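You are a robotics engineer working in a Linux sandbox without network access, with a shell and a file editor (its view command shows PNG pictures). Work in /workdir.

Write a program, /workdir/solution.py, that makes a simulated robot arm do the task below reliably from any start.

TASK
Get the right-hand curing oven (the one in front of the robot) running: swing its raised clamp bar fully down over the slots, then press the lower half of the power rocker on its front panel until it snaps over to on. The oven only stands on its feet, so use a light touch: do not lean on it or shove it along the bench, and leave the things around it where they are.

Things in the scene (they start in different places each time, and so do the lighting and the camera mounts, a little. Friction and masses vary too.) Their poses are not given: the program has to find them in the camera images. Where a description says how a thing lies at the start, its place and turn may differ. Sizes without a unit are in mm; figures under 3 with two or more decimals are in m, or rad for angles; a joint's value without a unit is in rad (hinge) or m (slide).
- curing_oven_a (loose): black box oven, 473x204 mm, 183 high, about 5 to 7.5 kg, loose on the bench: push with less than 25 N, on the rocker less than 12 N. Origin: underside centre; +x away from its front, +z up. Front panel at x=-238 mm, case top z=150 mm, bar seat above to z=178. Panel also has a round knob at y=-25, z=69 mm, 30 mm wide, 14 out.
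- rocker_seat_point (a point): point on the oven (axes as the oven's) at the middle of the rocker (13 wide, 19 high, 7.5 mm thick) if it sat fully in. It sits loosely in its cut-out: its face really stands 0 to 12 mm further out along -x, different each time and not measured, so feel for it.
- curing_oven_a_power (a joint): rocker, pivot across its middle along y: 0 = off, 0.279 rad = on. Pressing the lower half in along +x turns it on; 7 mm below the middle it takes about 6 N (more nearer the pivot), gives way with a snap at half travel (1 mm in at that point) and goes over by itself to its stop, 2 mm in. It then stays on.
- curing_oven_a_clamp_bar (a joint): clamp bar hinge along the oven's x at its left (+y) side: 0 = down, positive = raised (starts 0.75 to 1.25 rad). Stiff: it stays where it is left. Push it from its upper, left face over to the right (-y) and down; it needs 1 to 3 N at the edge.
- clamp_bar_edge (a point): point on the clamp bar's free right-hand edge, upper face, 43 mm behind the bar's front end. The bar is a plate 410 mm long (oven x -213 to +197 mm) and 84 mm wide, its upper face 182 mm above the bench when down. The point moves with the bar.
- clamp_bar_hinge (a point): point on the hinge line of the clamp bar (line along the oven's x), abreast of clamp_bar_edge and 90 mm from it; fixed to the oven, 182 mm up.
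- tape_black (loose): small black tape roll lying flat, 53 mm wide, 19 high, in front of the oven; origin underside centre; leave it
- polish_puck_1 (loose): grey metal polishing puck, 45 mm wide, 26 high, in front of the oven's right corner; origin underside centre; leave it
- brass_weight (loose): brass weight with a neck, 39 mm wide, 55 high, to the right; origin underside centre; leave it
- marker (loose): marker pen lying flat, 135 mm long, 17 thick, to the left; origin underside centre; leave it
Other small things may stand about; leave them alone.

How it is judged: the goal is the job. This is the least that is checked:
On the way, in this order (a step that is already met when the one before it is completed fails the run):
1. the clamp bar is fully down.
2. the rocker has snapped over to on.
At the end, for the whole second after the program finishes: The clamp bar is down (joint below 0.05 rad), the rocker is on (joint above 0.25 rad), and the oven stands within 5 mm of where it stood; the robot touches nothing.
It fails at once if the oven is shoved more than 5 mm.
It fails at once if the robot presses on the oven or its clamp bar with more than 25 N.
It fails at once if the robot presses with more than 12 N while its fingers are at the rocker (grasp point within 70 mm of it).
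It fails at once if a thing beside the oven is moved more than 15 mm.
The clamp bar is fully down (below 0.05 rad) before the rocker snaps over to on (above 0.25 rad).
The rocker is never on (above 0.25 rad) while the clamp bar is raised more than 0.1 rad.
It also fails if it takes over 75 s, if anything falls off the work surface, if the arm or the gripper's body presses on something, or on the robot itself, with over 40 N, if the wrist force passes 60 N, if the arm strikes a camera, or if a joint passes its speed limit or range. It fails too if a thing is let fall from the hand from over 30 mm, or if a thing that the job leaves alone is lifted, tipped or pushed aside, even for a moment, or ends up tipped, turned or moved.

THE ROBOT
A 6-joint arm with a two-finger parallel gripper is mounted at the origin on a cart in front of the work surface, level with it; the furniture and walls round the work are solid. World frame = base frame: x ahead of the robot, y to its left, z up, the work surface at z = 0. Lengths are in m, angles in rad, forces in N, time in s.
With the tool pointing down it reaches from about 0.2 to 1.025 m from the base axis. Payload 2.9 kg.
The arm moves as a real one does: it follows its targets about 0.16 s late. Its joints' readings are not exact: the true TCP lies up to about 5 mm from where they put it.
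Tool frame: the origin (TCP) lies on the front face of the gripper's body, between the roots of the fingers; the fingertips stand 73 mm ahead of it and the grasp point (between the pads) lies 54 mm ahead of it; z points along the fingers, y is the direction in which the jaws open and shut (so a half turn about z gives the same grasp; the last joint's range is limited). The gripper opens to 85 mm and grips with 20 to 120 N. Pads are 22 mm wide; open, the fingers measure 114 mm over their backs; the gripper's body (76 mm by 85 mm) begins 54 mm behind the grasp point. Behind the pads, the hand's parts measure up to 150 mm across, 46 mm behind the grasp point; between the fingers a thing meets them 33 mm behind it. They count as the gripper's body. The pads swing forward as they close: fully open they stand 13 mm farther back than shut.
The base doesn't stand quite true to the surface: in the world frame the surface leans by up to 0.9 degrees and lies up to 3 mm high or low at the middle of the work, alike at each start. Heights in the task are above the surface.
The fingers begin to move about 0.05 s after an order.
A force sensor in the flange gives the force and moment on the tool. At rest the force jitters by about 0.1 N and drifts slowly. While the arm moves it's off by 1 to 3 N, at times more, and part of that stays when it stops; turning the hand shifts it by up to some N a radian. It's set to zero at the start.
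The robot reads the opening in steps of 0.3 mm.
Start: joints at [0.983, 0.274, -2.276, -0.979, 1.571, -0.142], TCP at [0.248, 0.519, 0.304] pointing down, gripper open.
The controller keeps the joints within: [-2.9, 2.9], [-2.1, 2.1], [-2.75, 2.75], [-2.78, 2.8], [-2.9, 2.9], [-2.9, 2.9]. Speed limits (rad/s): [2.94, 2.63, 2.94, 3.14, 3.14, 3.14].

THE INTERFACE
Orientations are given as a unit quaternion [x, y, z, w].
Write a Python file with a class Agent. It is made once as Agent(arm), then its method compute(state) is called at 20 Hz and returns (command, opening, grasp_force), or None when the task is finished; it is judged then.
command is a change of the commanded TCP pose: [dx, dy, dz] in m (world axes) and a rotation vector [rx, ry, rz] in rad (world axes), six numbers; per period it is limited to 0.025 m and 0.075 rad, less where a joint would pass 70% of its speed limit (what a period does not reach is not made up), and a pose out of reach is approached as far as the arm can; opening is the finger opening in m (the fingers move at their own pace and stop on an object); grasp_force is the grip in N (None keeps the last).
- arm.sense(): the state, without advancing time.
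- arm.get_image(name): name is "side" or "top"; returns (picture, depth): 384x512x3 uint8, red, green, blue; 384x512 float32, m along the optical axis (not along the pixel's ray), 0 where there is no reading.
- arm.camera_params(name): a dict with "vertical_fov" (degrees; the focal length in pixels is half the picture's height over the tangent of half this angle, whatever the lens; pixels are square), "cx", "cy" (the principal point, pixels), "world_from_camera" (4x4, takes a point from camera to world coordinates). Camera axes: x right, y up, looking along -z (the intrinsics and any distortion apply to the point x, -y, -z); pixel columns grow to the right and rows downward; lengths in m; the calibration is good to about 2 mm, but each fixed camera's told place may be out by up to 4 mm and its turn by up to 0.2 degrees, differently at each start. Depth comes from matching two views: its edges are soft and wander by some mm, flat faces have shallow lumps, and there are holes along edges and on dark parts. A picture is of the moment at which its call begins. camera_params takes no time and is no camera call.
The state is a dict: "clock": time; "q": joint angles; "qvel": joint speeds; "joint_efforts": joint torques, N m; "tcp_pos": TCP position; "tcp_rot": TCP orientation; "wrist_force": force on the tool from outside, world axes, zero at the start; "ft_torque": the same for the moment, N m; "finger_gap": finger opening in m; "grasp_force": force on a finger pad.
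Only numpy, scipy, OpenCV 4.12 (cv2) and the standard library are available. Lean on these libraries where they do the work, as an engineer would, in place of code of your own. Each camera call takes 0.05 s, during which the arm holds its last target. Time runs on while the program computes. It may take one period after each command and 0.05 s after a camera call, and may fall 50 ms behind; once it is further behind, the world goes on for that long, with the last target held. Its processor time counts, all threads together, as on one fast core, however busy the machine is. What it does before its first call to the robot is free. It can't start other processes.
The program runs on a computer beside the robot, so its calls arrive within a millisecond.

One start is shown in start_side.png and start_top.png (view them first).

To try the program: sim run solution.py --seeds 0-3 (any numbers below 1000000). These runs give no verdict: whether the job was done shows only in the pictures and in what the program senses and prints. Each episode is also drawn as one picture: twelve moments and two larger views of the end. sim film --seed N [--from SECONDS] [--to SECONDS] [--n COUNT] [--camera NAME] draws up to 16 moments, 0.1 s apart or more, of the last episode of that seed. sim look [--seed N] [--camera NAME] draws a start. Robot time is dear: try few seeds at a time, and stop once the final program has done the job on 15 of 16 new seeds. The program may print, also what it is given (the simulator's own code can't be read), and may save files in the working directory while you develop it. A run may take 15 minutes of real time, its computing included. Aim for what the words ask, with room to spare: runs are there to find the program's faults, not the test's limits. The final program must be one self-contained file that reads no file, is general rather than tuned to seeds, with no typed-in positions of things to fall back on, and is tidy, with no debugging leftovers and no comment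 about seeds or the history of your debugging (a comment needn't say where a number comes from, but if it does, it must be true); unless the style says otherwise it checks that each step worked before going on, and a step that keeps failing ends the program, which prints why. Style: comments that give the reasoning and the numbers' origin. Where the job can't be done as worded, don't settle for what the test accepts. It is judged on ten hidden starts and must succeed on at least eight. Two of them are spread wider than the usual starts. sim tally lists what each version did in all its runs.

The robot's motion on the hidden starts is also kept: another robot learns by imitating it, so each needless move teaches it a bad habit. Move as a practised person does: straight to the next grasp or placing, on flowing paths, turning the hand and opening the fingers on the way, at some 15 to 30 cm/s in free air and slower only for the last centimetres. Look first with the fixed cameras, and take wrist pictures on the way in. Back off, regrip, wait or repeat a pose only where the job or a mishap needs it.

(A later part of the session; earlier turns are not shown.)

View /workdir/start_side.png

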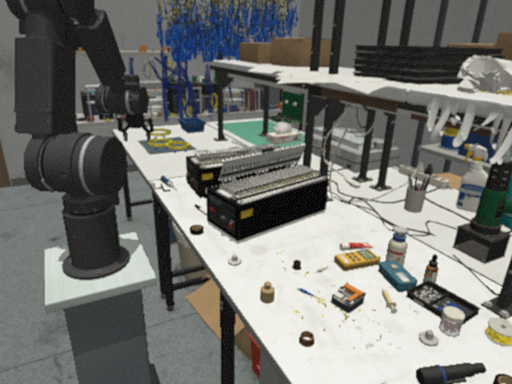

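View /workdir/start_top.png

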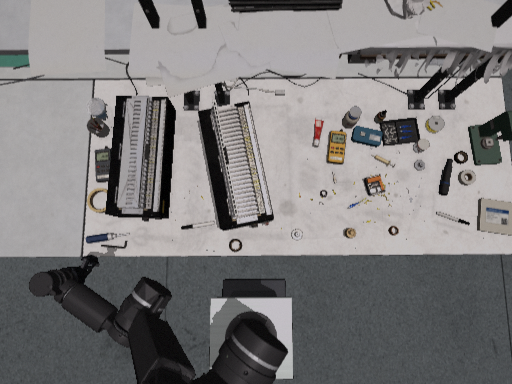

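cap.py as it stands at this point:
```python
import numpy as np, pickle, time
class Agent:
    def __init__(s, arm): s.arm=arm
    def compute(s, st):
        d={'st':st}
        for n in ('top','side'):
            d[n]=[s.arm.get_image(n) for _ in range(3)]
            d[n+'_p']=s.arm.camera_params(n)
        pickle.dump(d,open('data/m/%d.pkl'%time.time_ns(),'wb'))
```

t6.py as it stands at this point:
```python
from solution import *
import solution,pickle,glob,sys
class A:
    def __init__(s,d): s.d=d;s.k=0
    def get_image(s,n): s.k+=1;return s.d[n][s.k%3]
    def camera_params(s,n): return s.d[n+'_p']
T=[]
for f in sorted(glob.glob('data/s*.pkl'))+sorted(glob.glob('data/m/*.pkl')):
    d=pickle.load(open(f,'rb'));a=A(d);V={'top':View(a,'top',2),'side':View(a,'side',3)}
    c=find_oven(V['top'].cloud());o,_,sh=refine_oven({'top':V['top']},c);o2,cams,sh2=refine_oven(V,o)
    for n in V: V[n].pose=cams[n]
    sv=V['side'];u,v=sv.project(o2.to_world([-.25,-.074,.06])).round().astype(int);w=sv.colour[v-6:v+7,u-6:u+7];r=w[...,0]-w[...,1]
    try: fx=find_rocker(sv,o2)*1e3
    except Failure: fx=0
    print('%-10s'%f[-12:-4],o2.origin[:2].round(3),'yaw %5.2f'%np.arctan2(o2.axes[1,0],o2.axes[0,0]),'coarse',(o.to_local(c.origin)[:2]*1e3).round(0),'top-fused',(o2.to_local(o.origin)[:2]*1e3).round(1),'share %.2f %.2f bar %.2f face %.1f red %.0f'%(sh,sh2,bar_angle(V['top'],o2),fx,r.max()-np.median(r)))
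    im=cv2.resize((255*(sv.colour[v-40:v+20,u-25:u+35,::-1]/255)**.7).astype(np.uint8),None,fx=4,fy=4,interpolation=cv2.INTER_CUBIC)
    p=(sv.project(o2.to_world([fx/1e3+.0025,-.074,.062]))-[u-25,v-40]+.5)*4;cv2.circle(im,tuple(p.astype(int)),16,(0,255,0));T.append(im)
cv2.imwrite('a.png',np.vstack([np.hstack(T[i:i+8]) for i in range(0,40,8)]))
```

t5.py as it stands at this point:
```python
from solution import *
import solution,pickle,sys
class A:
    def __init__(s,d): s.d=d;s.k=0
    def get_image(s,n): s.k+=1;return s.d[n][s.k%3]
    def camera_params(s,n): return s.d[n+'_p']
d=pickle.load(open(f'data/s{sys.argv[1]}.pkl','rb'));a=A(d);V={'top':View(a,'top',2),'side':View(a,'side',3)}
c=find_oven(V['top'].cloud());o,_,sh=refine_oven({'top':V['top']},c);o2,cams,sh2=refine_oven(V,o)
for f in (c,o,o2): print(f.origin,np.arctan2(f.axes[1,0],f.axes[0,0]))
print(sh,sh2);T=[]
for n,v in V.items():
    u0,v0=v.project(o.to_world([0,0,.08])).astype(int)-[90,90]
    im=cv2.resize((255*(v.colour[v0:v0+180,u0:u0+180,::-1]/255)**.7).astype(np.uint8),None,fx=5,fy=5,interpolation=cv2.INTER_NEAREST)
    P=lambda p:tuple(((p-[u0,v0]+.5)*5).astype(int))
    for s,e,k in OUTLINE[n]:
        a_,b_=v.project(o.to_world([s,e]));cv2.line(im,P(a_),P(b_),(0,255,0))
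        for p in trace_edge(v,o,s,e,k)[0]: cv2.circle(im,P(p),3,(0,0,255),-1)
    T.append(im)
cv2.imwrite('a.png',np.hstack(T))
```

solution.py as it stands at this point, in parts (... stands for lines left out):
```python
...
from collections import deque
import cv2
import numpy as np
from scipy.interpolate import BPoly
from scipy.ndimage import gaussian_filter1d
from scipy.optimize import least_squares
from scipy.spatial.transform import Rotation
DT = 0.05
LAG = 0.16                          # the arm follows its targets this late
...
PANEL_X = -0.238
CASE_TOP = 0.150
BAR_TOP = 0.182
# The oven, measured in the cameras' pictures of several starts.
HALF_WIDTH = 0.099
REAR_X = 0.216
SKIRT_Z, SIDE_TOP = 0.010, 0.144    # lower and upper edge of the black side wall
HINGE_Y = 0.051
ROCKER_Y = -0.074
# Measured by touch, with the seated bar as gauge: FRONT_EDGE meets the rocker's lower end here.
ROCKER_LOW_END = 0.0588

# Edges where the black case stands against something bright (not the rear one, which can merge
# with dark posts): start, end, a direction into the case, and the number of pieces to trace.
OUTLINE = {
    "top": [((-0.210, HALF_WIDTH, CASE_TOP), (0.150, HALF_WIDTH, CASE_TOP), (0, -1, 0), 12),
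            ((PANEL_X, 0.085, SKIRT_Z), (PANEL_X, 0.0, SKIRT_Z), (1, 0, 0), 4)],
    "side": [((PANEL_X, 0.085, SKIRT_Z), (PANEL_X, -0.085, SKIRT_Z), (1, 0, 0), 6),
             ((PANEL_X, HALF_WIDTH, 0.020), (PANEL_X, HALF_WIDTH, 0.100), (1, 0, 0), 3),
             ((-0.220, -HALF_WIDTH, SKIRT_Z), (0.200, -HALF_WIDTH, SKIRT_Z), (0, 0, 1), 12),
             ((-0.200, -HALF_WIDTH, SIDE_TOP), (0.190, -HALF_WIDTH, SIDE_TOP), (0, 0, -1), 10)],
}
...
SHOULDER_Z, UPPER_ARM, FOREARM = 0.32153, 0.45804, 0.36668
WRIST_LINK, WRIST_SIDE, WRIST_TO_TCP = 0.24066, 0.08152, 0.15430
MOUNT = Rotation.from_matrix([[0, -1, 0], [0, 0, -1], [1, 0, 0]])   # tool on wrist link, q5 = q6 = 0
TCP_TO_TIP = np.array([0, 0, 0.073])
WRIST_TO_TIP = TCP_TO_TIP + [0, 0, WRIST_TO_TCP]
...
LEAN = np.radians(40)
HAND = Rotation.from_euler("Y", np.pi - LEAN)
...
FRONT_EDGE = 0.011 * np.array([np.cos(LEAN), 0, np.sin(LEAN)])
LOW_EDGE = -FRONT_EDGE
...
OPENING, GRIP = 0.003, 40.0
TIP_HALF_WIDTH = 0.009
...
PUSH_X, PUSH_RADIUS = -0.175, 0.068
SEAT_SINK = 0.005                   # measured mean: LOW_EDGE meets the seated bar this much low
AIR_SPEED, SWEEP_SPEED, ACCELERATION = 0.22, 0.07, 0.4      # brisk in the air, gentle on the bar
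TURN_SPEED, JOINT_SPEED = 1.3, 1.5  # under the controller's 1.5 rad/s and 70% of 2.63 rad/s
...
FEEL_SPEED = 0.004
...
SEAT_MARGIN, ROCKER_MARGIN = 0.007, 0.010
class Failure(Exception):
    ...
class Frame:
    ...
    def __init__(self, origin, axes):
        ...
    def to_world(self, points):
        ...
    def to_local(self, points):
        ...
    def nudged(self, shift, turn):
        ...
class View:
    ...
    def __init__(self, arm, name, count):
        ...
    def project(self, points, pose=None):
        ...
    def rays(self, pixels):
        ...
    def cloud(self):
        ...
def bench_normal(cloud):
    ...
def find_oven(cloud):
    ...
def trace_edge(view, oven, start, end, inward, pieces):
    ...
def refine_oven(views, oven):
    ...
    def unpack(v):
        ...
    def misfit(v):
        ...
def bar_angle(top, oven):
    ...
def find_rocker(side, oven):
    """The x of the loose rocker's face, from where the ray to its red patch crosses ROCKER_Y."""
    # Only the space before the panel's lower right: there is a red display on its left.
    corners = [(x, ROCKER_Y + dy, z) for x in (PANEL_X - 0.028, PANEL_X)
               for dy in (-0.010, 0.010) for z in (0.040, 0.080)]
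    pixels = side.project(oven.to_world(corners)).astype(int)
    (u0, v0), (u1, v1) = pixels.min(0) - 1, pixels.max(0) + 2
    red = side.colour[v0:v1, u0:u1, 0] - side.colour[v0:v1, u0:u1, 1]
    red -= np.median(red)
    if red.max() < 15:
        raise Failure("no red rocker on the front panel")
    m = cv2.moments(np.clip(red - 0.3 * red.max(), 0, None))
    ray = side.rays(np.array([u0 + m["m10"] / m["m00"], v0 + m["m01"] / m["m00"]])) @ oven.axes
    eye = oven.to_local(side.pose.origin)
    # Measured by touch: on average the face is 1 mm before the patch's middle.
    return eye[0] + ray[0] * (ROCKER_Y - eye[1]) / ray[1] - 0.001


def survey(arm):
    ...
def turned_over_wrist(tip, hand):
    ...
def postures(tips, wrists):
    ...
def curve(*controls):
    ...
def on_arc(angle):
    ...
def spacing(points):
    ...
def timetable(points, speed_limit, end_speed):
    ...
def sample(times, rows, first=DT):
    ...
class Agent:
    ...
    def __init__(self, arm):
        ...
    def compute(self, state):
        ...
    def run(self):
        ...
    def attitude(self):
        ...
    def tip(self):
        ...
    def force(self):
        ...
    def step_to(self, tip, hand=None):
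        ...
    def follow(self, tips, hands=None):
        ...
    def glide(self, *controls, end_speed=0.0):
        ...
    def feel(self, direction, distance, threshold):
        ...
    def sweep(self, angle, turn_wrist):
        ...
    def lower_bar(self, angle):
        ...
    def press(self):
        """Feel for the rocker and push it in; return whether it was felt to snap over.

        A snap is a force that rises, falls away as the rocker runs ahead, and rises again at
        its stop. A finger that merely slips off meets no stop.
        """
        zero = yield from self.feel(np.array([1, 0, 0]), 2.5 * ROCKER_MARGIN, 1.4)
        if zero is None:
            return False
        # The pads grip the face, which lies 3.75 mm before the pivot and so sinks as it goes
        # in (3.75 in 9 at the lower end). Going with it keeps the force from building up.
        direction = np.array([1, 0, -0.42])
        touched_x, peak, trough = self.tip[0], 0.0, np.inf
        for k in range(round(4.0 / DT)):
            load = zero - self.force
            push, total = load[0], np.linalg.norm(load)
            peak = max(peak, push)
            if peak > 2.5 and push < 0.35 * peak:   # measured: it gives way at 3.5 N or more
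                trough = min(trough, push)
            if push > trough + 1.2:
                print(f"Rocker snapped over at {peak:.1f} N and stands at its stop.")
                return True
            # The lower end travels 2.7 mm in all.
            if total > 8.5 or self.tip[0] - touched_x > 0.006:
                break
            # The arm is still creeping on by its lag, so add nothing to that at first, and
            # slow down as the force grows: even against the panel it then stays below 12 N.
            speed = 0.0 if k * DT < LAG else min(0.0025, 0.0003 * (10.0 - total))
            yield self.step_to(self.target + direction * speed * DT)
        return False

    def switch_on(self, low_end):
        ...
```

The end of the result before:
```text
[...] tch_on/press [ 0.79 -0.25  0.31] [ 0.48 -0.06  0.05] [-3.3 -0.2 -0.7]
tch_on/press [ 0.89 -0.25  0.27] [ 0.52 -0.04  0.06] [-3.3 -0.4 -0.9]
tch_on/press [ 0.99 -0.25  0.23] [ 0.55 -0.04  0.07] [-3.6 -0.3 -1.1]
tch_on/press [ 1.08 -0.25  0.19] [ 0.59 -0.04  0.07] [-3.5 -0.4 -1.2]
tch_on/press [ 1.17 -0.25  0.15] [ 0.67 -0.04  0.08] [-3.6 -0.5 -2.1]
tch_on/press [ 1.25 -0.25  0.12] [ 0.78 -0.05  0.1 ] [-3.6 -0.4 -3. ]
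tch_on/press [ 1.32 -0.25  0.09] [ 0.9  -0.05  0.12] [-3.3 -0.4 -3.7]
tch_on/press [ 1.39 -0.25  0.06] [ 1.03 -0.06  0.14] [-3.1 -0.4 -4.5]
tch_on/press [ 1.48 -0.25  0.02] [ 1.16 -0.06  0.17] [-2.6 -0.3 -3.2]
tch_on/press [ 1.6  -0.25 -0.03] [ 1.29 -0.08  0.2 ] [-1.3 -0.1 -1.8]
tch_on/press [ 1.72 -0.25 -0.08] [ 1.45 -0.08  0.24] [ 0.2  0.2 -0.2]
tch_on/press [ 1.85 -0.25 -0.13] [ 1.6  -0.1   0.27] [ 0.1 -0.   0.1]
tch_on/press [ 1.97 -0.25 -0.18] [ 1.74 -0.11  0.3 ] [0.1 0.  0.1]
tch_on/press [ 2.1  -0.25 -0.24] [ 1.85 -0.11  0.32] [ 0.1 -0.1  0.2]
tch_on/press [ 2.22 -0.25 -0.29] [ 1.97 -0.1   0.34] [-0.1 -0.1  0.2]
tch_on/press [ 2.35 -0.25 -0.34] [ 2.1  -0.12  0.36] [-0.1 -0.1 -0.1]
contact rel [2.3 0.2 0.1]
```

```bash
cd /workdir; for r in 400-403 404-407 408-411 412-415; do sim run solution.py --seeds $r | grep -v 'drawn\|printed\|^[0-9] run' | sed 's/peaks (.*limit)://' | paste -sd' ' | sed 's/seed /\nseed /g; s/  */ /g'; done; sim tally | tail -1; python3 - <<'E'
import cv2,glob,numpy as np
T=[]
for s in range(400,416):
    g=glob.glob(f'/workdir/pics/film_*_{s}.png')
    if not g: T.append(np.zeros((240,510,3),np.uint8));continue
    im=cv2.imread(g[0]);h=im.shape[0]
    t=np.hstack([im[h-370:h-130,170:400],im[h-330:h-90,760:1040]]);cv2.putText(t,str(s),(3,15),0,.5,(0,0,255),2);T.append(t)
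cv2.imwrite('/workdir/a.png',np.vstack([np.hstack(T[i:i+4]) for i in range(0,16,4)]))
E
```

View /workdir/a.png

```text

seed 400: ran (14.92 s, 0.12 s of it while the program computed) {'wrist_N': 11.43, 'joint_speed': 0.48} Clamp bar seated, felt at z = 177.0 mm. Rocker snapped over at 4.4 N and stands at its stop. Done. 
seed 401: ran (15.27 s, 0.12 s of it while the program computed) {'wrist_N': 10.24, 'joint_speed': 0.48} Clamp bar seated, felt at z = 176.9 mm. Rocker snapped over at 4.3 N and stands at its stop. Done. 
seed 402: ran (1.66 s, 0.11 s of it while the program computed) {'wrist_N': 0.02, 'joint_speed': 0.0} Stopped: no red rocker on the front panel. 
seed 403: ran (15.67 s, 0.12 s of it while the program computed) {'wrist_N': 11.82, 'joint_speed': 0.48} Clamp bar seated, felt at z = 176.4 mm. Rocker snapped over at 4.2 N and stands at its stop. Done.

seed 404: ran (14.49 s, 0.14 s of it while the program computed) {'wrist_N': 11.55, 'joint_speed': 0.48} Clamp bar seated, felt at z = 176.9 mm. Rocker snapped over at 4.6 N and stands at its stop. Done. 
seed 405: ran (16.44 s, 0.14 s of it while the program computed) {'wrist_N': 9.93, 'joint_speed': 0.48} Clamp bar seated, felt at z = 177.2 mm. Rocker snapped over at 3.3 N and stands at its stop. Done. 
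seed 406: ran (14.46 s, 0.16 s of it while the program computed) {'wrist_N': 10.86, 'joint_speed': 0.48} Clamp bar seated, felt at z = 177.7 mm. Rocker snapped over at 4.7 N and stands at its stop. Done. 
seed 407: ran (14.5 s, 0.15 s of it while the program computed) {'wrist_N': 10.59, 'joint_speed': 0.48} Clamp bar seated, felt at z = 177.6 mm. Rocker snapped over at 4.4 N and stands at its stop. Done.

seed 408: ran (15.71 s, 0.16 s of it while the program computed) {'wrist_N': 11.71, 'joint_speed': 0.48} Clamp bar seated, felt at z = 177.5 mm. Rocker snapped over at 4.6 N and stands at its stop. Done. 
seed 409: ran (16.14 s, 0.14 s of it while the program computed) {'wrist_N': 10.99, 'joint_speed': 0.48} Clamp bar seated, felt at z = 177.0 mm. Rocker snapped over at 4.8 N and stands at its stop. Done. 
seed 410: ran (14.2 s, 0.15 s of it while the program computed) {'wrist_N': 13.01, 'joint_speed': 0.48} Clamp bar seated, felt at z = 177.2 mm. Rocker snapped over at 6.0 N and stands at its stop. Done. 
seed 411: ran (15.86 s, 0.16 s of it while the program computed) {'wrist_N': 11.29, 'joint_speed': 0.48} Clamp bar seated, felt at z = 177.7 mm. Rocker snapped over at 4.7 N and stands at its stop. Done.

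seed 412: ran (14.6 s, 0.15 s of it while the program computed) {'wrist_N': 12.08, 'joint_speed': 0.48} Clamp bar seated, felt at z = 176.7 mm. Rocker snapped over at 4.6 N and stands at its stop. Done. 
seed 413: ran (14.9 s, 0.15 s of it while the program computed) {'wrist_N': 10.85, 'joint_speed': 0.48} Clamp bar seated, felt at z = 177.6 mm. Rocker snapped over at 5.0 N and stands at its stop. Done. 
seed 414: ran (15.02 s, 0.12 s of it while the program computed) {'wrist_N': 11.23, 'joint_speed': 0.48} Clamp bar seated, felt at z = 176.7 mm. Rocker snapped over at 5.2 N and stands at its stop. Done. 
seed 415: ran (14.72 s, 0.12 s of it while the program computed) {'wrist_N': 12.03, 'joint_speed': 0.48} Clamp bar seated, felt at z = 177.3 mm. Rocker snapped over at 4.4 N and stands at its stop. Done.
version 17, solution.py as it stands: 16 runs, on seeds 400-415; peak wrist force 13 N, highest fall 0 mm, largest shift of a thing to be left alone 0 mm
```

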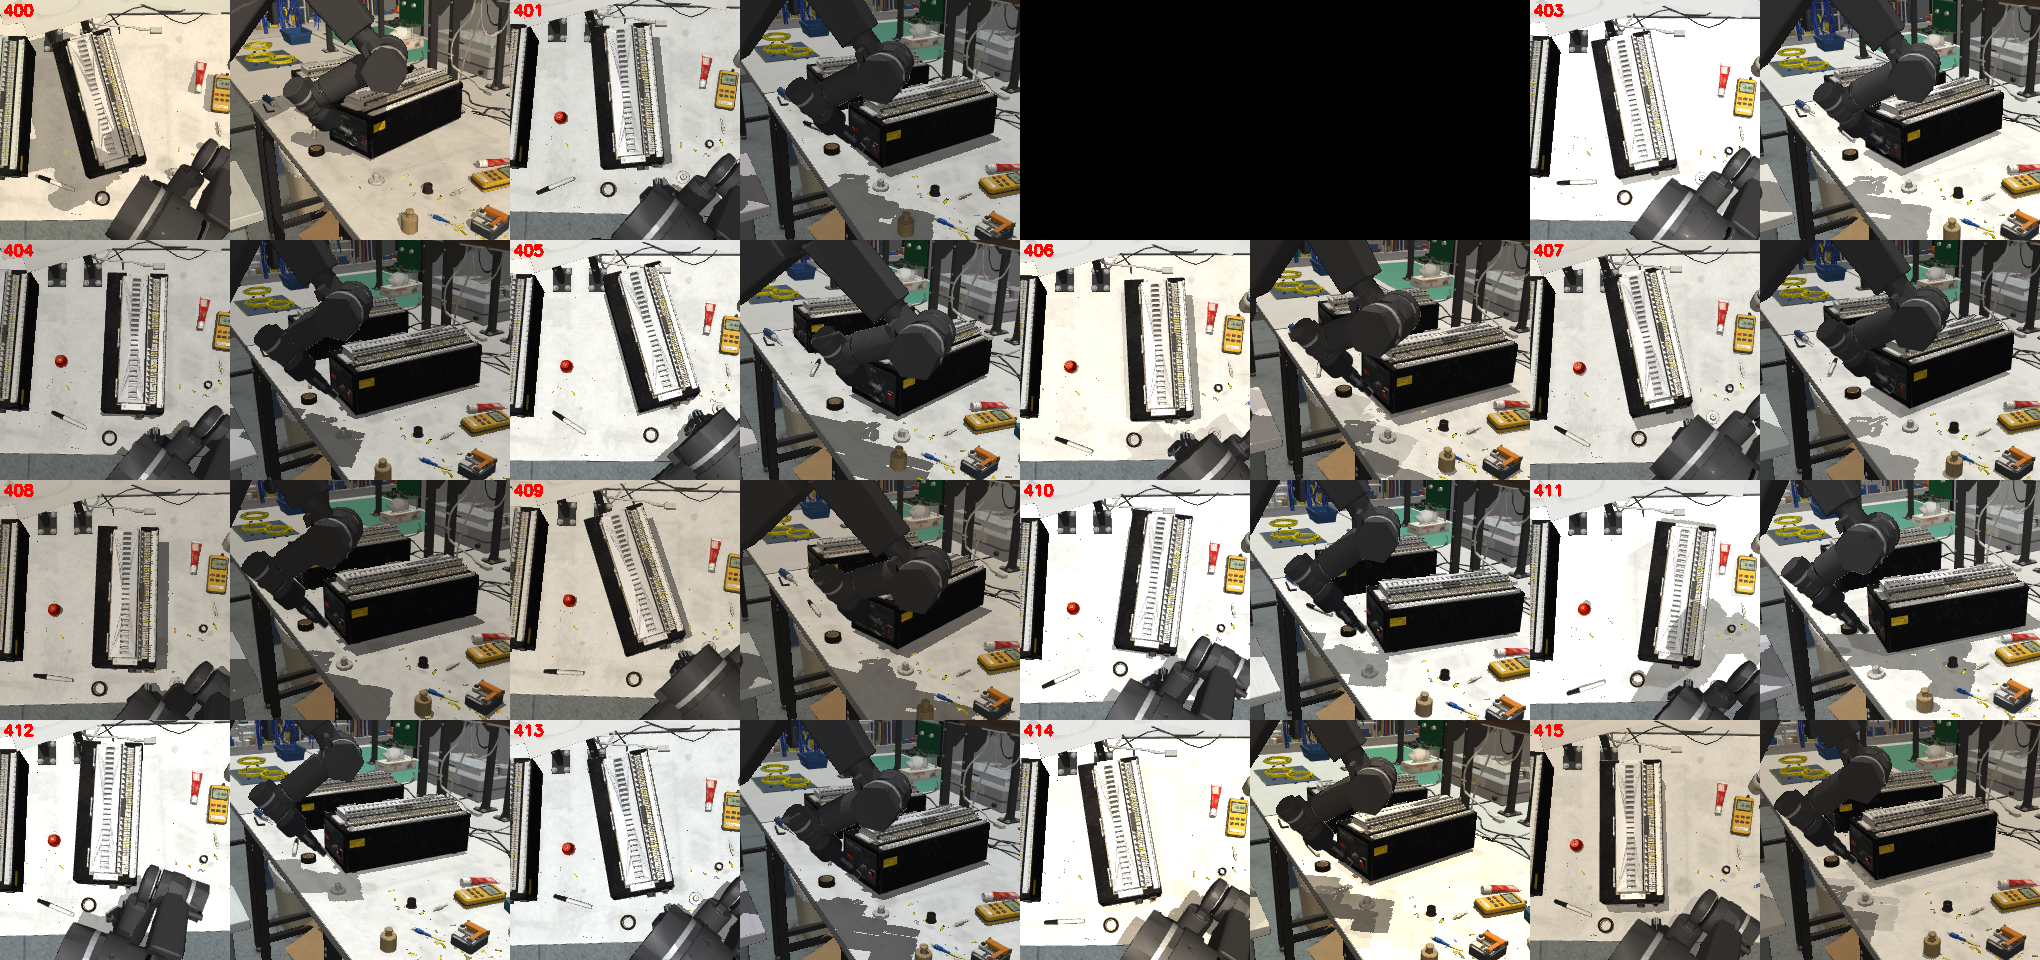

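```bash
cd /workdir; rm -rf data/m_old; mv data/m data/m_old; mkdir data/m; sim run cap.py --seeds 402 >/dev/null; mv data/m/*.pkl data/s402.pkl; rmdir data/m; mv data/m_old data/m; sed -i 's/for s,e,k in OUTLINE/for s,e,i,k in OUTLINE/; s/trace_edge(v,o,s,e,k)/trace_edge(v,o,s,e,i,k)/' t5.py; python3 t5.py 402; cp a.png b.png; python3 t6.py | grep s402
cat > cl.py <<'E'
from solution import *
import itertools
for x,y,yaw in [(.7,0,.1),(.68,-.08,.25),(.72,.016,.39),(.66,-.14,.3),(.66,-.14,.42),(.74,-.14,.42),(.66,.12,-.35)]:
    o=Frame([x,y,0],Rotation.from_euler('Z',yaw).as_matrix());H=Rotation.from_matrix(o.axes)*HAND
    p=o.to_world([-.255,-.074,.047]);w=turned_over_wrist(p,H);q,_=postures(p[None],w[None]);q=q[0];B=Rotation.from_euler('Z',q[0])
    c=p-H.apply(WRIST_TO_TIP);a=c-WRIST_LINK*B.apply([np.sin(w[0]),0,np.cos(w[0])])
    P=o.to_local(np.vstack([np.linspace(c,a,20),np.linspace(a,a-B.apply([0,.15,0]),10)]))
    d=np.linalg.norm(np.maximum(0,np.maximum([-.238,-.1,0]-P,P-[.22,.1,.185])),axis=1)
    print(x,y,yaw,'axis4',o.to_local(a).round(3),'min centreline dist',d.min().round(3),q.round(2))
E
python3 cl.py
```

View /workdir/b.png

```text
[ 0.695 -0.035  0.   ] -0.13965735031652657
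[ 0.69441871 -0.03352144  0.        ] -0.1316189354341959
[ 0.69725409 -0.03272492  0.        ] -0.13314103219559112
1.0 1.0
ata/s402   [ 0.697 -0.033] yaw -0.13 coarse [ 1. -1.] top-fused [-2.7 -1.2] share 1.00 1.00 bar 1.26 face 0.0 red 14
0.7 0 0.1 axis4 [-0.247 -0.205  0.351] min centreline dist 0.137 [-0.6   0.76 -1.79  1.6  -2.   -0.58]
0.68 -0.08 0.25 axis4 [-0.306 -0.28   0.301] min centreline dist 0.152 [-0.89  0.97 -1.46  1.94 -2.19 -1.03]
0.72 0.016 0.39 axis4 [-0.295 -0.271  0.31 ] min centreline dist 0.149 [-0.69  1.   -1.35  1.98 -2.17 -0.96]
0.66 -0.14 0.3 axis4 [-0.342 -0.302  0.27 ] min centreline dist 0.159 [-1.02  1.11 -1.24  2.16 -2.24 -1.25]
0.66 -0.14 0.42 axis4 [-0.37  -0.311  0.247] min centreline dist 0.164 [-1.02  1.24 -0.98  2.38 -2.26 -1.4 ]
0.74 -0.14 0.42 axis4 [-0.341 -0.301  0.272] min centreline dist 0.159 [-0.89  1.34 -0.67  2.49 -2.24 -1.24]
0.66 0.12 -0.35 axis4 [-0.248  0.061  0.349] min centreline dist 0.133 [ 0.37  0.75 -1.81  1.59 -1.13  0.59]
```

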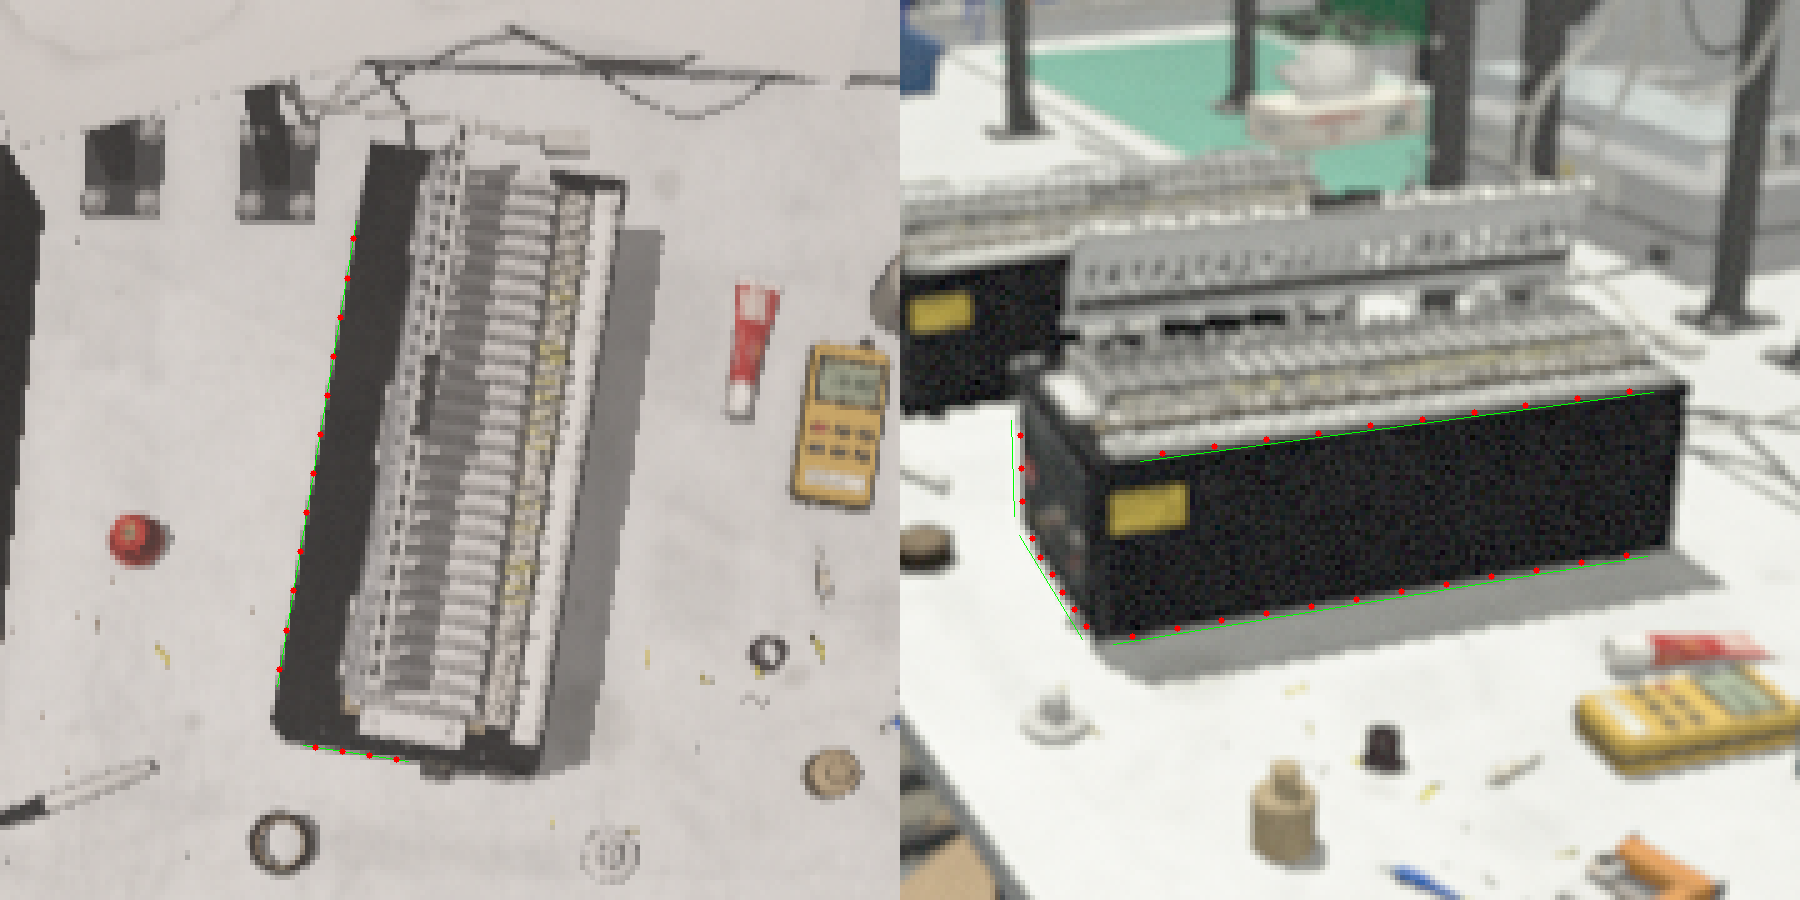

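```bash
cd /workdir; python3 - <<'E'
s=open('solution.py').read()
def rep(a,b):
    global s
    assert s.count(a)==1,a
    s=s.replace(a,b)
rep('''    if red.max() < 15:
        raise Failure("no red rocker on the front panel")
''','''    if red.max() < 20:
        # Deep in its cut-out and seen edge-on, it shows too little red to be placed. The
        # fingers must then feel through its whole play.
        return ROCKER_FURTHEST_X
''')
rep('''ROCKER_Y = -0.074
''','''ROCKER_Y = -0.074
ROCKER_FURTHEST_X = -0.257          # its face at the outer end of its 12 mm of play
''')
rep('''        zero = yield from self.feel(np.array([1, 0, 0]), 2.5 * ROCKER_MARGIN, 1.4)
''','''        to_panel = PANEL_X - (self.target + FRONT_EDGE)[0]
        zero = yield from self.feel(np.array([1, 0, 0]), to_panel, 1.4)
''')
rep("if peak > 2.5 and push < 0.35 * peak:   # measured: it gives way at 3.5 N or more","if peak > 2.2 and push < 0.35 * peak:   # measured: it gives way at 3 to 6 N")
open('solution.py','w').write(s)
E
for r in 402 500-503 504-507 508-511 512-515; do sim run solution.py --seeds $r | grep -v 'drawn\|printed\|^[0-9] run' | sed 's/peaks (.*limit)://' | paste -sd' ' | sed 's/seed /\nseed /g; s/  */ /g'; done; sim tally | tail -1; python3 - <<'E'
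import cv2,glob,numpy as np
T=[]
for s in range(500,516):
    g=glob.glob(f'/workdir/pics/film_*_{s}.png')
    if not g: T.append(np.zeros((240,510,3),np.uint8));continue
    im=cv2.imread(g[0]);h=im.shape[0]
    t=np.hstack([im[h-370:h-130,170:400],im[h-330:h-90,760:1040]]);cv2.putText(t,str(s),(3,15),0,.5,(0,0,255),2);T.append(t)
cv2.imwrite('/workdir/a.png',np.vstack([np.hstack(T[i:i+4]) for i in range(0,16,4)]))
E
```

View /workdir/a.png

```text

seed 402: ran (18.18 s, 0.13 s of it while the program computed) {'wrist_N': 11.61, 'joint_speed': 0.48} Clamp bar seated, felt at z = 177.1 mm. Rocker snapped over at 4.4 N and stands at its stop. Done.

seed 500: ran (15.07 s, 0.12 s of it while the program computed) {'wrist_N': 11.3, 'joint_speed': 0.48} Clamp bar seated, felt at z = 176.9 mm. Rocker snapped over at 4.3 N and stands at its stop. Done. 
seed 501: ran (15.95 s, 0.1 s of it while the program computed) {'wrist_N': 11.26, 'joint_speed': 0.48} Clamp bar seated, felt at z = 176.6 mm. Rocker snapped over at 4.8 N and stands at its stop. Done. 
seed 502: ran (14.57 s, 0.12 s of it while the program computed) {'wrist_N': 10.61, 'joint_speed': 0.48} Clamp bar seated, felt at z = 177.5 mm. Rocker snapped over at 4.5 N and stands at its stop. Done. 
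seed 503: ran (16.83 s, 0.13 s of it while the program computed) {'wrist_N': 10.55, 'joint_speed': 0.48} Clamp bar seated, felt at z = 176.2 mm. Rocker snapped over at 4.6 N and stands at its stop. Done.

seed 504: ran (15.74 s, 0.14 s of it while the program computed) {'wrist_N': 11.06, 'joint_speed': 0.48} Clamp bar seated, felt at z = 177.2 mm. Rocker snapped over at 4.9 N and stands at its stop. Done. 
seed 505: ran (14.75 s, 0.15 s of it while the program computed) {'wrist_N': 10.2, 'joint_speed': 0.48} Clamp bar seated, felt at z = 176.7 mm. Rocker snapped over at 5.0 N and stands at its stop. Done. 
seed 506: ran (15.07 s, 0.12 s of it while the program computed) {'wrist_N': 11.57, 'joint_speed': 0.48} Clamp bar seated, felt at z = 176.6 mm. Rocker snapped over at 4.4 N and stands at its stop. Done. 
seed 507: ran (15.2 s, 0.15 s of it while the program computed) {'wrist_N': 11.54, 'joint_speed': 0.48} Clamp bar seated, felt at z = 177.0 mm. Rocker snapped over at 4.3 N and stands at its stop. Done.

seed 508: ran (15.42 s, 0.17 s of it while the program computed) {'wrist_N': 12.19, 'joint_speed': 0.48} Clamp bar seated, felt at z = 176.8 mm. Rocker snapped over at 4.7 N and stands at its stop. Done. 
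seed 509: ran (16.1 s, 0.15 s of it while the program computed) {'wrist_N': 12.22, 'joint_speed': 0.48} Clamp bar seated, felt at z = 177.1 mm. Rocker snapped over at 4.7 N and stands at its stop. Done. 
seed 510: ran (16.02 s, 0.17 s of it while the program computed) {'wrist_N': 10.38, 'joint_speed': 0.47} Clamp bar seated, felt at z = 176.7 mm. Rocker snapped over at 4.5 N and stands at its stop. Done. 
seed 511: ran (15.96 s, 0.16 s of it while the program computed) {'wrist_N': 10.57, 'joint_speed': 0.48} Clamp bar seated, felt at z = 176.6 mm. Rocker snapped over at 4.3 N and stands at its stop. Done.

seed 512: ran (15.04 s, 0.14 s of it while the program computed) {'wrist_N': 11.12, 'joint_speed': 0.48} Clamp bar seated, felt at z = 177.0 mm. Rocker snapped over at 4.4 N and stands at its stop. Done. 
seed 513: ran (13.66 s, 0.16 s of it while the program computed) {'wrist_N': 12.16, 'joint_speed': 0.48} Clamp bar seated, felt at z = 177.6 mm. Rocker snapped over at 4.4 N and stands at its stop. Done. 
seed 514: ran (13.31 s, 0.16 s of it while the program computed) {'wrist_N': 10.68, 'joint_speed': 0.48} Clamp bar seated, felt at z = 177.7 mm. Rocker snapped over at 4.8 N and stands at its stop. Done. 
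seed 515: ran (15.06 s, 0.16 s of it while the program computed) {'wrist_N': 10.67, 'joint_speed': 0.48} Clamp bar seated, felt at z = 177.8 mm. Rocker snapped over at 6.0 N and stands at its stop. Done.
version 18, solution.py as it stands: 17 runs, on seeds 402,500-515; peak wrist force 12 N, highest fall 0 mm, largest shift of a thing to be left alone 0 mm
```

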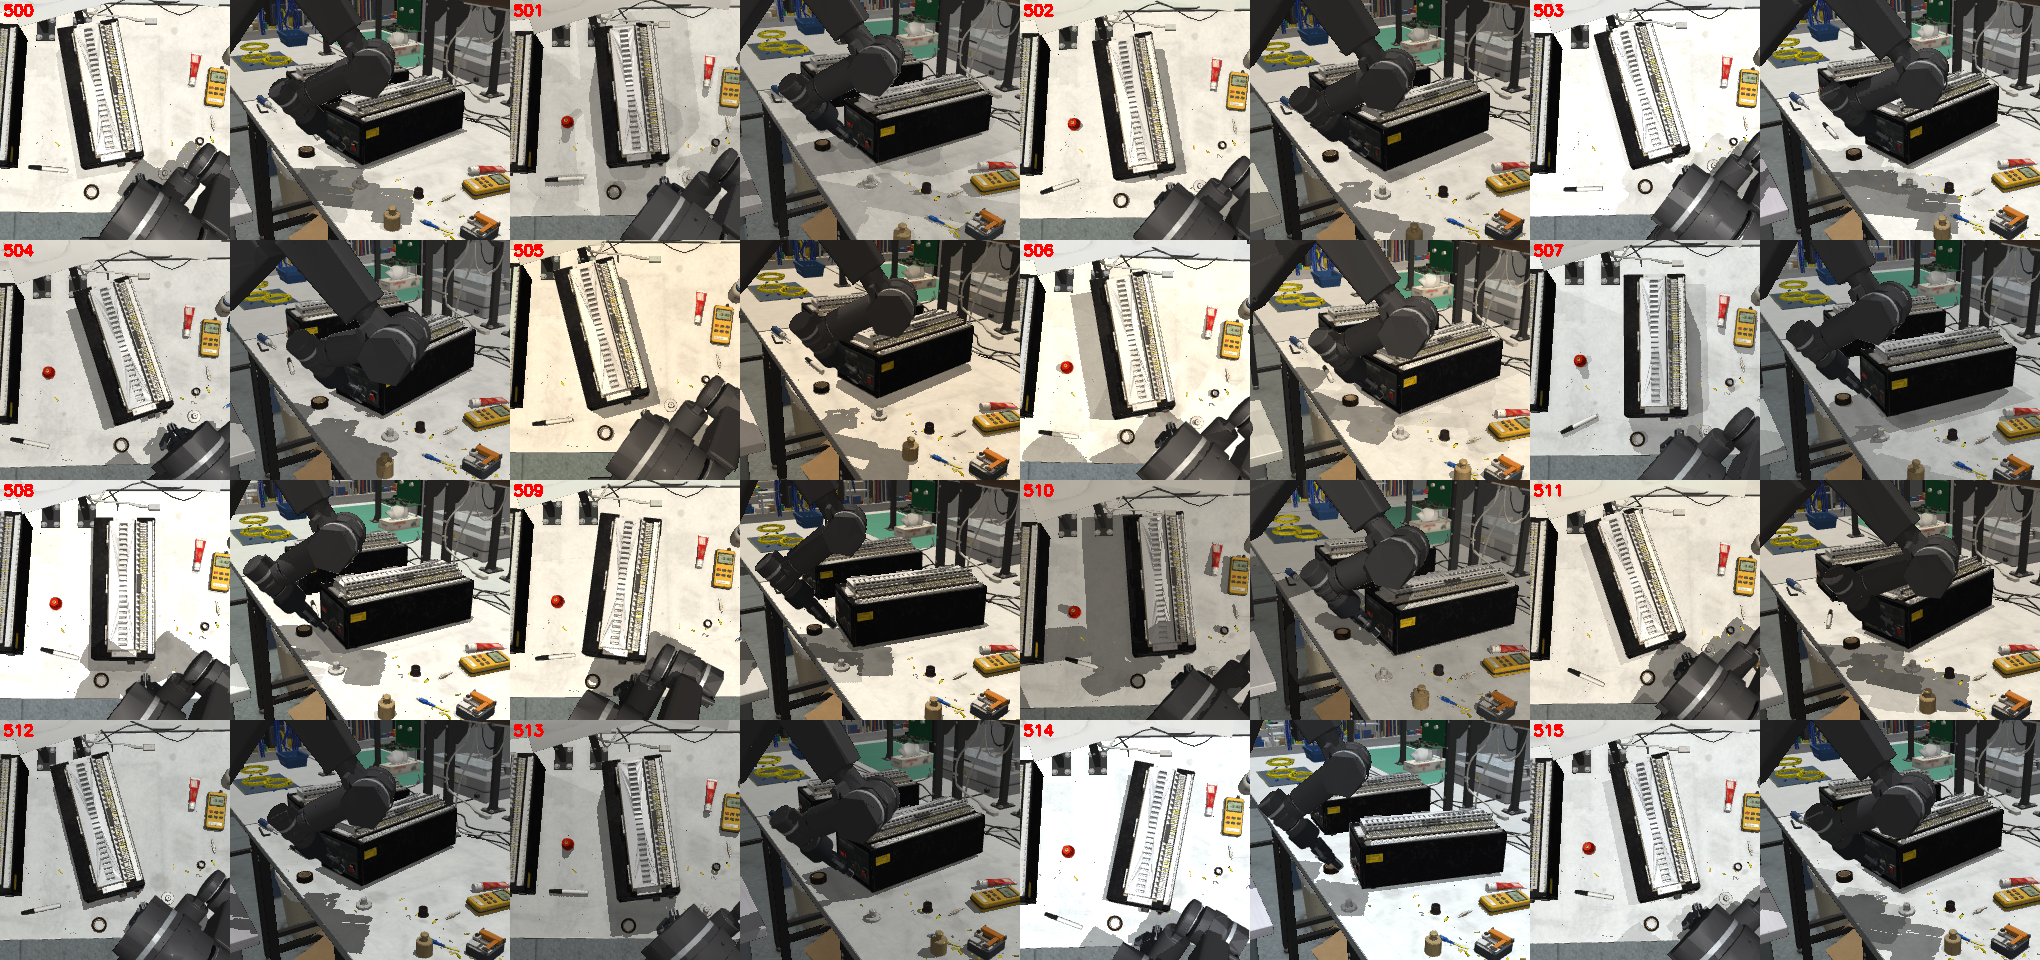

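```bash
cd /workdir; sed -n '18,82p;185,300p' solution.py; grep -n "open(\|pickle\|seed" solution.py; mkdir -p scratch; for f in *.py *.txt a.png b.png data; do [ "$f" != solution.py ] && mv "$f" scratch/; done; rm -rf __pycache__; ls; sim tally | tail -1
```

```text
from scipy.spatial.transform import Rotation

DT = 0.05
LAG = 0.16                          # the arm follows its targets this late

# The oven, from the task's description.
PANEL_X = -0.238
CASE_TOP = 0.150
BAR_TOP = 0.182
# The oven, measured in the cameras' pictures of several starts.
HALF_WIDTH = 0.099
REAR_X = 0.216
SKIRT_Z, SIDE_TOP = 0.010, 0.144    # lower and upper edge of the black side wall
HINGE_Y = 0.051
ROCKER_Y = -0.074
ROCKER_FURTHEST_X = -0.257          # its face at the outer end of its 12 mm of play
# Measured by touch, with the seated bar as gauge: FRONT_EDGE meets the rocker's lower end here.
ROCKER_LOW_END = 0.0588

# Edges where the black case stands against something bright (not the rear one, which can merge
# with dark posts): start, end, a direction into the case, and the number of pieces to trace.
OUTLINE = {
    "top": [((-0.210, HALF_WIDTH, CASE_TOP), (0.150, HALF_WIDTH, CASE_TOP), (0, -1, 0), 12),
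            ((PANEL_X, 0.085, SKIRT_Z), (PANEL_X, 0.0, SKIRT_Z), (1, 0, 0), 4)],
    "side": [((PANEL_X, 0.085, SKIRT_Z), (PANEL_X, -0.085, SKIRT_Z), (1, 0, 0), 6),
             ((PANEL_X, HALF_WIDTH, 0.020), (PANEL_X, HALF_WIDTH, 0.100), (1, 0, 0), 3),
             ((-0.220, -HALF_WIDTH, SKIRT_Z), (0.200, -HALF_WIDTH, SKIRT_Z), (0, 0, 1), 12),
             ((-0.200, -HALF_WIDTH, SIDE_TOP), (0.190, -HALF_WIDTH, SIDE_TOP), (0, 0, -1), 10)],
}

# The arm's links, fitted to its own joint and TCP readings during a move in free air.
SHOULDER_Z, UPPER_ARM, FOREARM = 0.32153, 0.45804, 0.36668
WRIST_LINK, WRIST_SIDE, WRIST_TO_TCP = 0.24066, 0.08152, 0.15430
MOUNT = Rotation.from_matrix([[0, -1, 0], [0, 0, -1], [1, 0, 0]])   # tool on wrist link, q5 = q6 = 0
TCP_TO_TIP = np.array([0, 0, 0.073])
WRIST_TO_TIP = TCP_TO_TIP + [0, 0, WRIST_TO_TCP]

# One attitude of the hand serves for bar and rocker, so that height errors and the force
# sensor's offset carry over. Leaning 40 degrees keeps the gripper's body over 20 mm from the
# panel and some 75 mm above the bench, clear of the things that lie there.
LEAN = np.radians(40)
HAND = Rotation.from_euler("Y", np.pi - LEAN)
# From the middle of the fingertips to the two edges of their 22 mm wide end.
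FRONT_EDGE = 0.011 * np.array([np.cos(LEAN), 0, np.sin(LEAN)])
LOW_EDGE = -FRONT_EDGE
# A slit far narrower than the 13 mm rocker widens the tip and keeps the pads off each other.
OPENING, GRIP = 0.003, 40.0
TIP_HALF_WIDTH = 0.009

# The fingertips push 38 mm behind the bar's front end and 22 mm in from its free edge, which
# leaves room for error all round, and go round the hinge with it, so they need not slide.
PUSH_X, PUSH_RADIUS = -0.175, 0.068
SEAT_SINK = 0.005                   # measured mean: LOW_EDGE meets the seated bar this much low

AIR_SPEED, SWEEP_SPEED, ACCELERATION = 0.22, 0.07, 0.4      # brisk in the air, gentle on the bar
TURN_SPEED, JOINT_SPEED = 1.3, 1.5  # under the controller's 1.5 rad/s and 70% of 2.63 rad/s
# Measured: the arm's lag turns a touch at 4 mm/s into about 12 N on the seated bar
# (25 N allowed) and 7 N on the bare panel (12 N allowed).
FEEL_SPEED = 0.004
# How far before the expected touch the feeling begins. Measured: the seat lies within about
# 1 mm of its mean height, and the rocker's face within 4 mm of where the cameras put it.
SEAT_MARGIN, ROCKER_MARGIN = 0.007, 0.010


class Failure(Exception):
    """Sub-pixel places where the dark case ends, within 5 pixels of an expected edge.

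    Returns them and the direction in the picture that leads out of the case.
    """
    a, b, inside = view.project(oven.to_world([start, end, start + 0.02 * np.array(inward)]))
    outward = np.array([b[1] - a[1], a[0] - b[0]]) / np.linalg.norm(b - a)
    outward *= -np.sign(outward @ (inside - a))
    across = np.arange(-7, 7.01, 0.25)
    along = np.linspace(a, b, pieces * 8)
    grid = (along[:, None] + across[:, None] * outward).astype(np.float32)
    grey = cv2.remap(view.colour, grid, None, cv2.INTER_LINEAR).mean(2)
    profiles, middles = grey.reshape(pieces, 8, -1).mean(1), along.reshape(pieces, 8, 2).mean(1)
    points = []
    for profile, middle in zip(profiles, middles):
        # Count brightness outward from the case's own grey, which haze and glare lift, and let
        # it only rise, which hides dark lines further out.
        darkest = np.argmin(profile[:-8])
        profile[:darkest] = profile[darkest]
        rise = np.maximum.accumulate(profile) - profile[darkest]
        # On a log scale the step from case to shadow outweighs that from shadow to bench.
        k = 6 + np.argmax(gaussian_filter1d(np.log(rise + 12), 2, order=1)[6:-8])
        step = rise[k - 6:k + 9]
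        if step[-1] - step[0] > 25:
            halfway = np.interp((step[0] + step[-1]) / 2, step, across[k - 6:k + 9])
            points.append(middle + halfway * outward)
    return np.reshape(points, (-1, 2)), outward


def refine_oven(views, oven):
    """Fit the oven to its traced outline, letting each camera's told pose give a little.

    Returns the oven, the corrected camera poses and the share of the outline that fits.
    """
    traced = [(name, start, end, *trace_edge(view, oven, start, end, inward, pieces))
              for name, view in views.items() for start, end, inward, pieces in OUTLINE[name]]
    # Expected errors: the oven's x, y and yaw; then for each camera its place and turn (about
    # half of the stated 4 mm and 0.2 degrees) and the pixels by which glare eats into edges.
    spread = np.r_[0.05, 0.05, 0.2, np.tile([0.002] * 3 + [0.0015] * 3 + [0.4], len(views))]

    def unpack(v):
        v = v * spread
        errors = dict(zip(views, v[3:].reshape(-1, 7)))
        cameras = {name: views[name].pose.nudged(e[:3], e[3:6]) for name, e in errors.items()}
        glare = {name: e[6] for name, e in errors.items()}
        return oven.nudged([v[0], v[1], 0], v[2] * oven.axes[:, 2]), cameras, glare

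    def misfit(v):
        pose, cameras, glare = unpack(v)
        pixels = []
        for name, start, end, points, outward in traced:
            a, b = views[name].project(pose.to_world([start, end]), cameras[name])
            normal = np.array([b[1] - a[1], a[0] - b[0]]) / np.linalg.norm(b - a)
            pixels.append((points - a) @ normal * np.sign(normal @ outward) + glare[name])
        return np.concatenate(pixels)

    # A traced point is good to about 0.2 pixel; the robust loss discounts false ones.
    fit = least_squares(lambda v: np.r_[misfit(v) / 0.2, v], np.zeros(len(spread)),
                        loss="soft_l1", f_scale=2.0, ftol=1e-4, max_nfev=25)
    wanted = sum(pieces for name in views for *_, pieces in OUTLINE[name])
    pose, cameras, _ = unpack(fit.x)
    return pose, cameras, np.sum(np.abs(misfit(fit.x)) < 0.7) / wanted


def bar_angle(top, oven):
    """The bar's angle, from the points standing above its seat; 0 if there are none.

    Only the rear half is used, because the arm hides the front half while it pushes.
    """
    x, y, z = oven.to_local(top.cloud().reshape(-1, 3)).T
    reach, rise = HINGE_Y - y, z - BAR_TOP
    raised = (x > -0.02) & (x < 0.17) & (reach > -0.02) & (rise > 0.025) & (np.hypot(reach, rise) < 0.1)
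    return np.median(np.arctan2(rise[raised], reach[raised])) if raised.sum() > 80 else 0.0


def find_rocker(side, oven):
    """The x of the loose rocker's face, from where the ray to its red patch crosses ROCKER_Y."""
    # Only the space before the panel's lower right: there is a red display on its left.
    corners = [(x, ROCKER_Y + dy, z) for x in (PANEL_X - 0.028, PANEL_X)
               for dy in (-0.010, 0.010) for z in (0.040, 0.080)]
    pixels = side.project(oven.to_world(corners)).astype(int)
    (u0, v0), (u1, v1) = pixels.min(0) - 1, pixels.max(0) + 2
    red = side.colour[v0:v1, u0:u1, 0] - side.colour[v0:v1, u0:u1, 1]
    red -= np.median(red)
    if red.max() < 20:
        # Deep in its cut-out and seen edge-on, it shows too little red to be placed. The
        # fingers must then feel through its whole play.
        return ROCKER_FURTHEST_X
    m = cv2.moments(np.clip(red - 0.3 * red.max(), 0, None))
    ray = side.rays(np.array([u0 + m["m10"] / m["m00"], v0 + m["m01"] / m["m00"]])) @ oven.axes
    eye = oven.to_local(side.pose.origin)
    # Measured by touch: on average the face is 1 mm before the patch's middle.
    return eye[0] + ray[0] * (ROCKER_Y - eye[1]) / ray[1] - 0.001


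def survey(arm):
    """The oven's frame, the bar's angle and the x of the rocker's face."""
    top, side = View(arm, "top", 2), View(arm, "side", 3)
    oven, _, _ = refine_oven({"top": top}, find_oven(top.cloud()))
    oven, cameras, share = refine_oven({"top": top, "side": side}, oven)
    if share < 0.5:
        raise Failure(f"only {share:.0%} of the oven's outline was found")
    top.pose, side.pose = cameras["top"], cameras["side"]
    return oven, bar_angle(top, oven), find_rocker(side, oven)


# ---------------------------------------------------------------- planning
#
# With the wrist as it starts (q5 > 0), a hand leaning forward at the panel folds the elbow to
# its limit and brings the long wrist link up to the base. With the wrist turned over (q5 < 0)
# every joint has room. So the first move turns it over, and is planned in the wrist's own
# angles (pitch of the wrist link, q5, q6), which stay smooth through the singularity at q5 = 0.

def turned_over_wrist(tip, hand):
    """The wrist's angles, with q5 < 0, for a fingertip place and attitude in the world."""
    centre = tip - hand.apply(WRIST_TO_TIP)
    base = np.arctan2(centre[1], centre[0]) - np.arcsin(WRIST_SIDE / np.hypot(*centre[:2]))
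pics
scratch
solution.py
start_side.png
start_top.png
version 18, solution.py as it stands: 17 runs, on seeds 402,500-515; peak wrist force 12 N, highest fall 0 mm, largest shift of a thing to be left alone 0 mm
```

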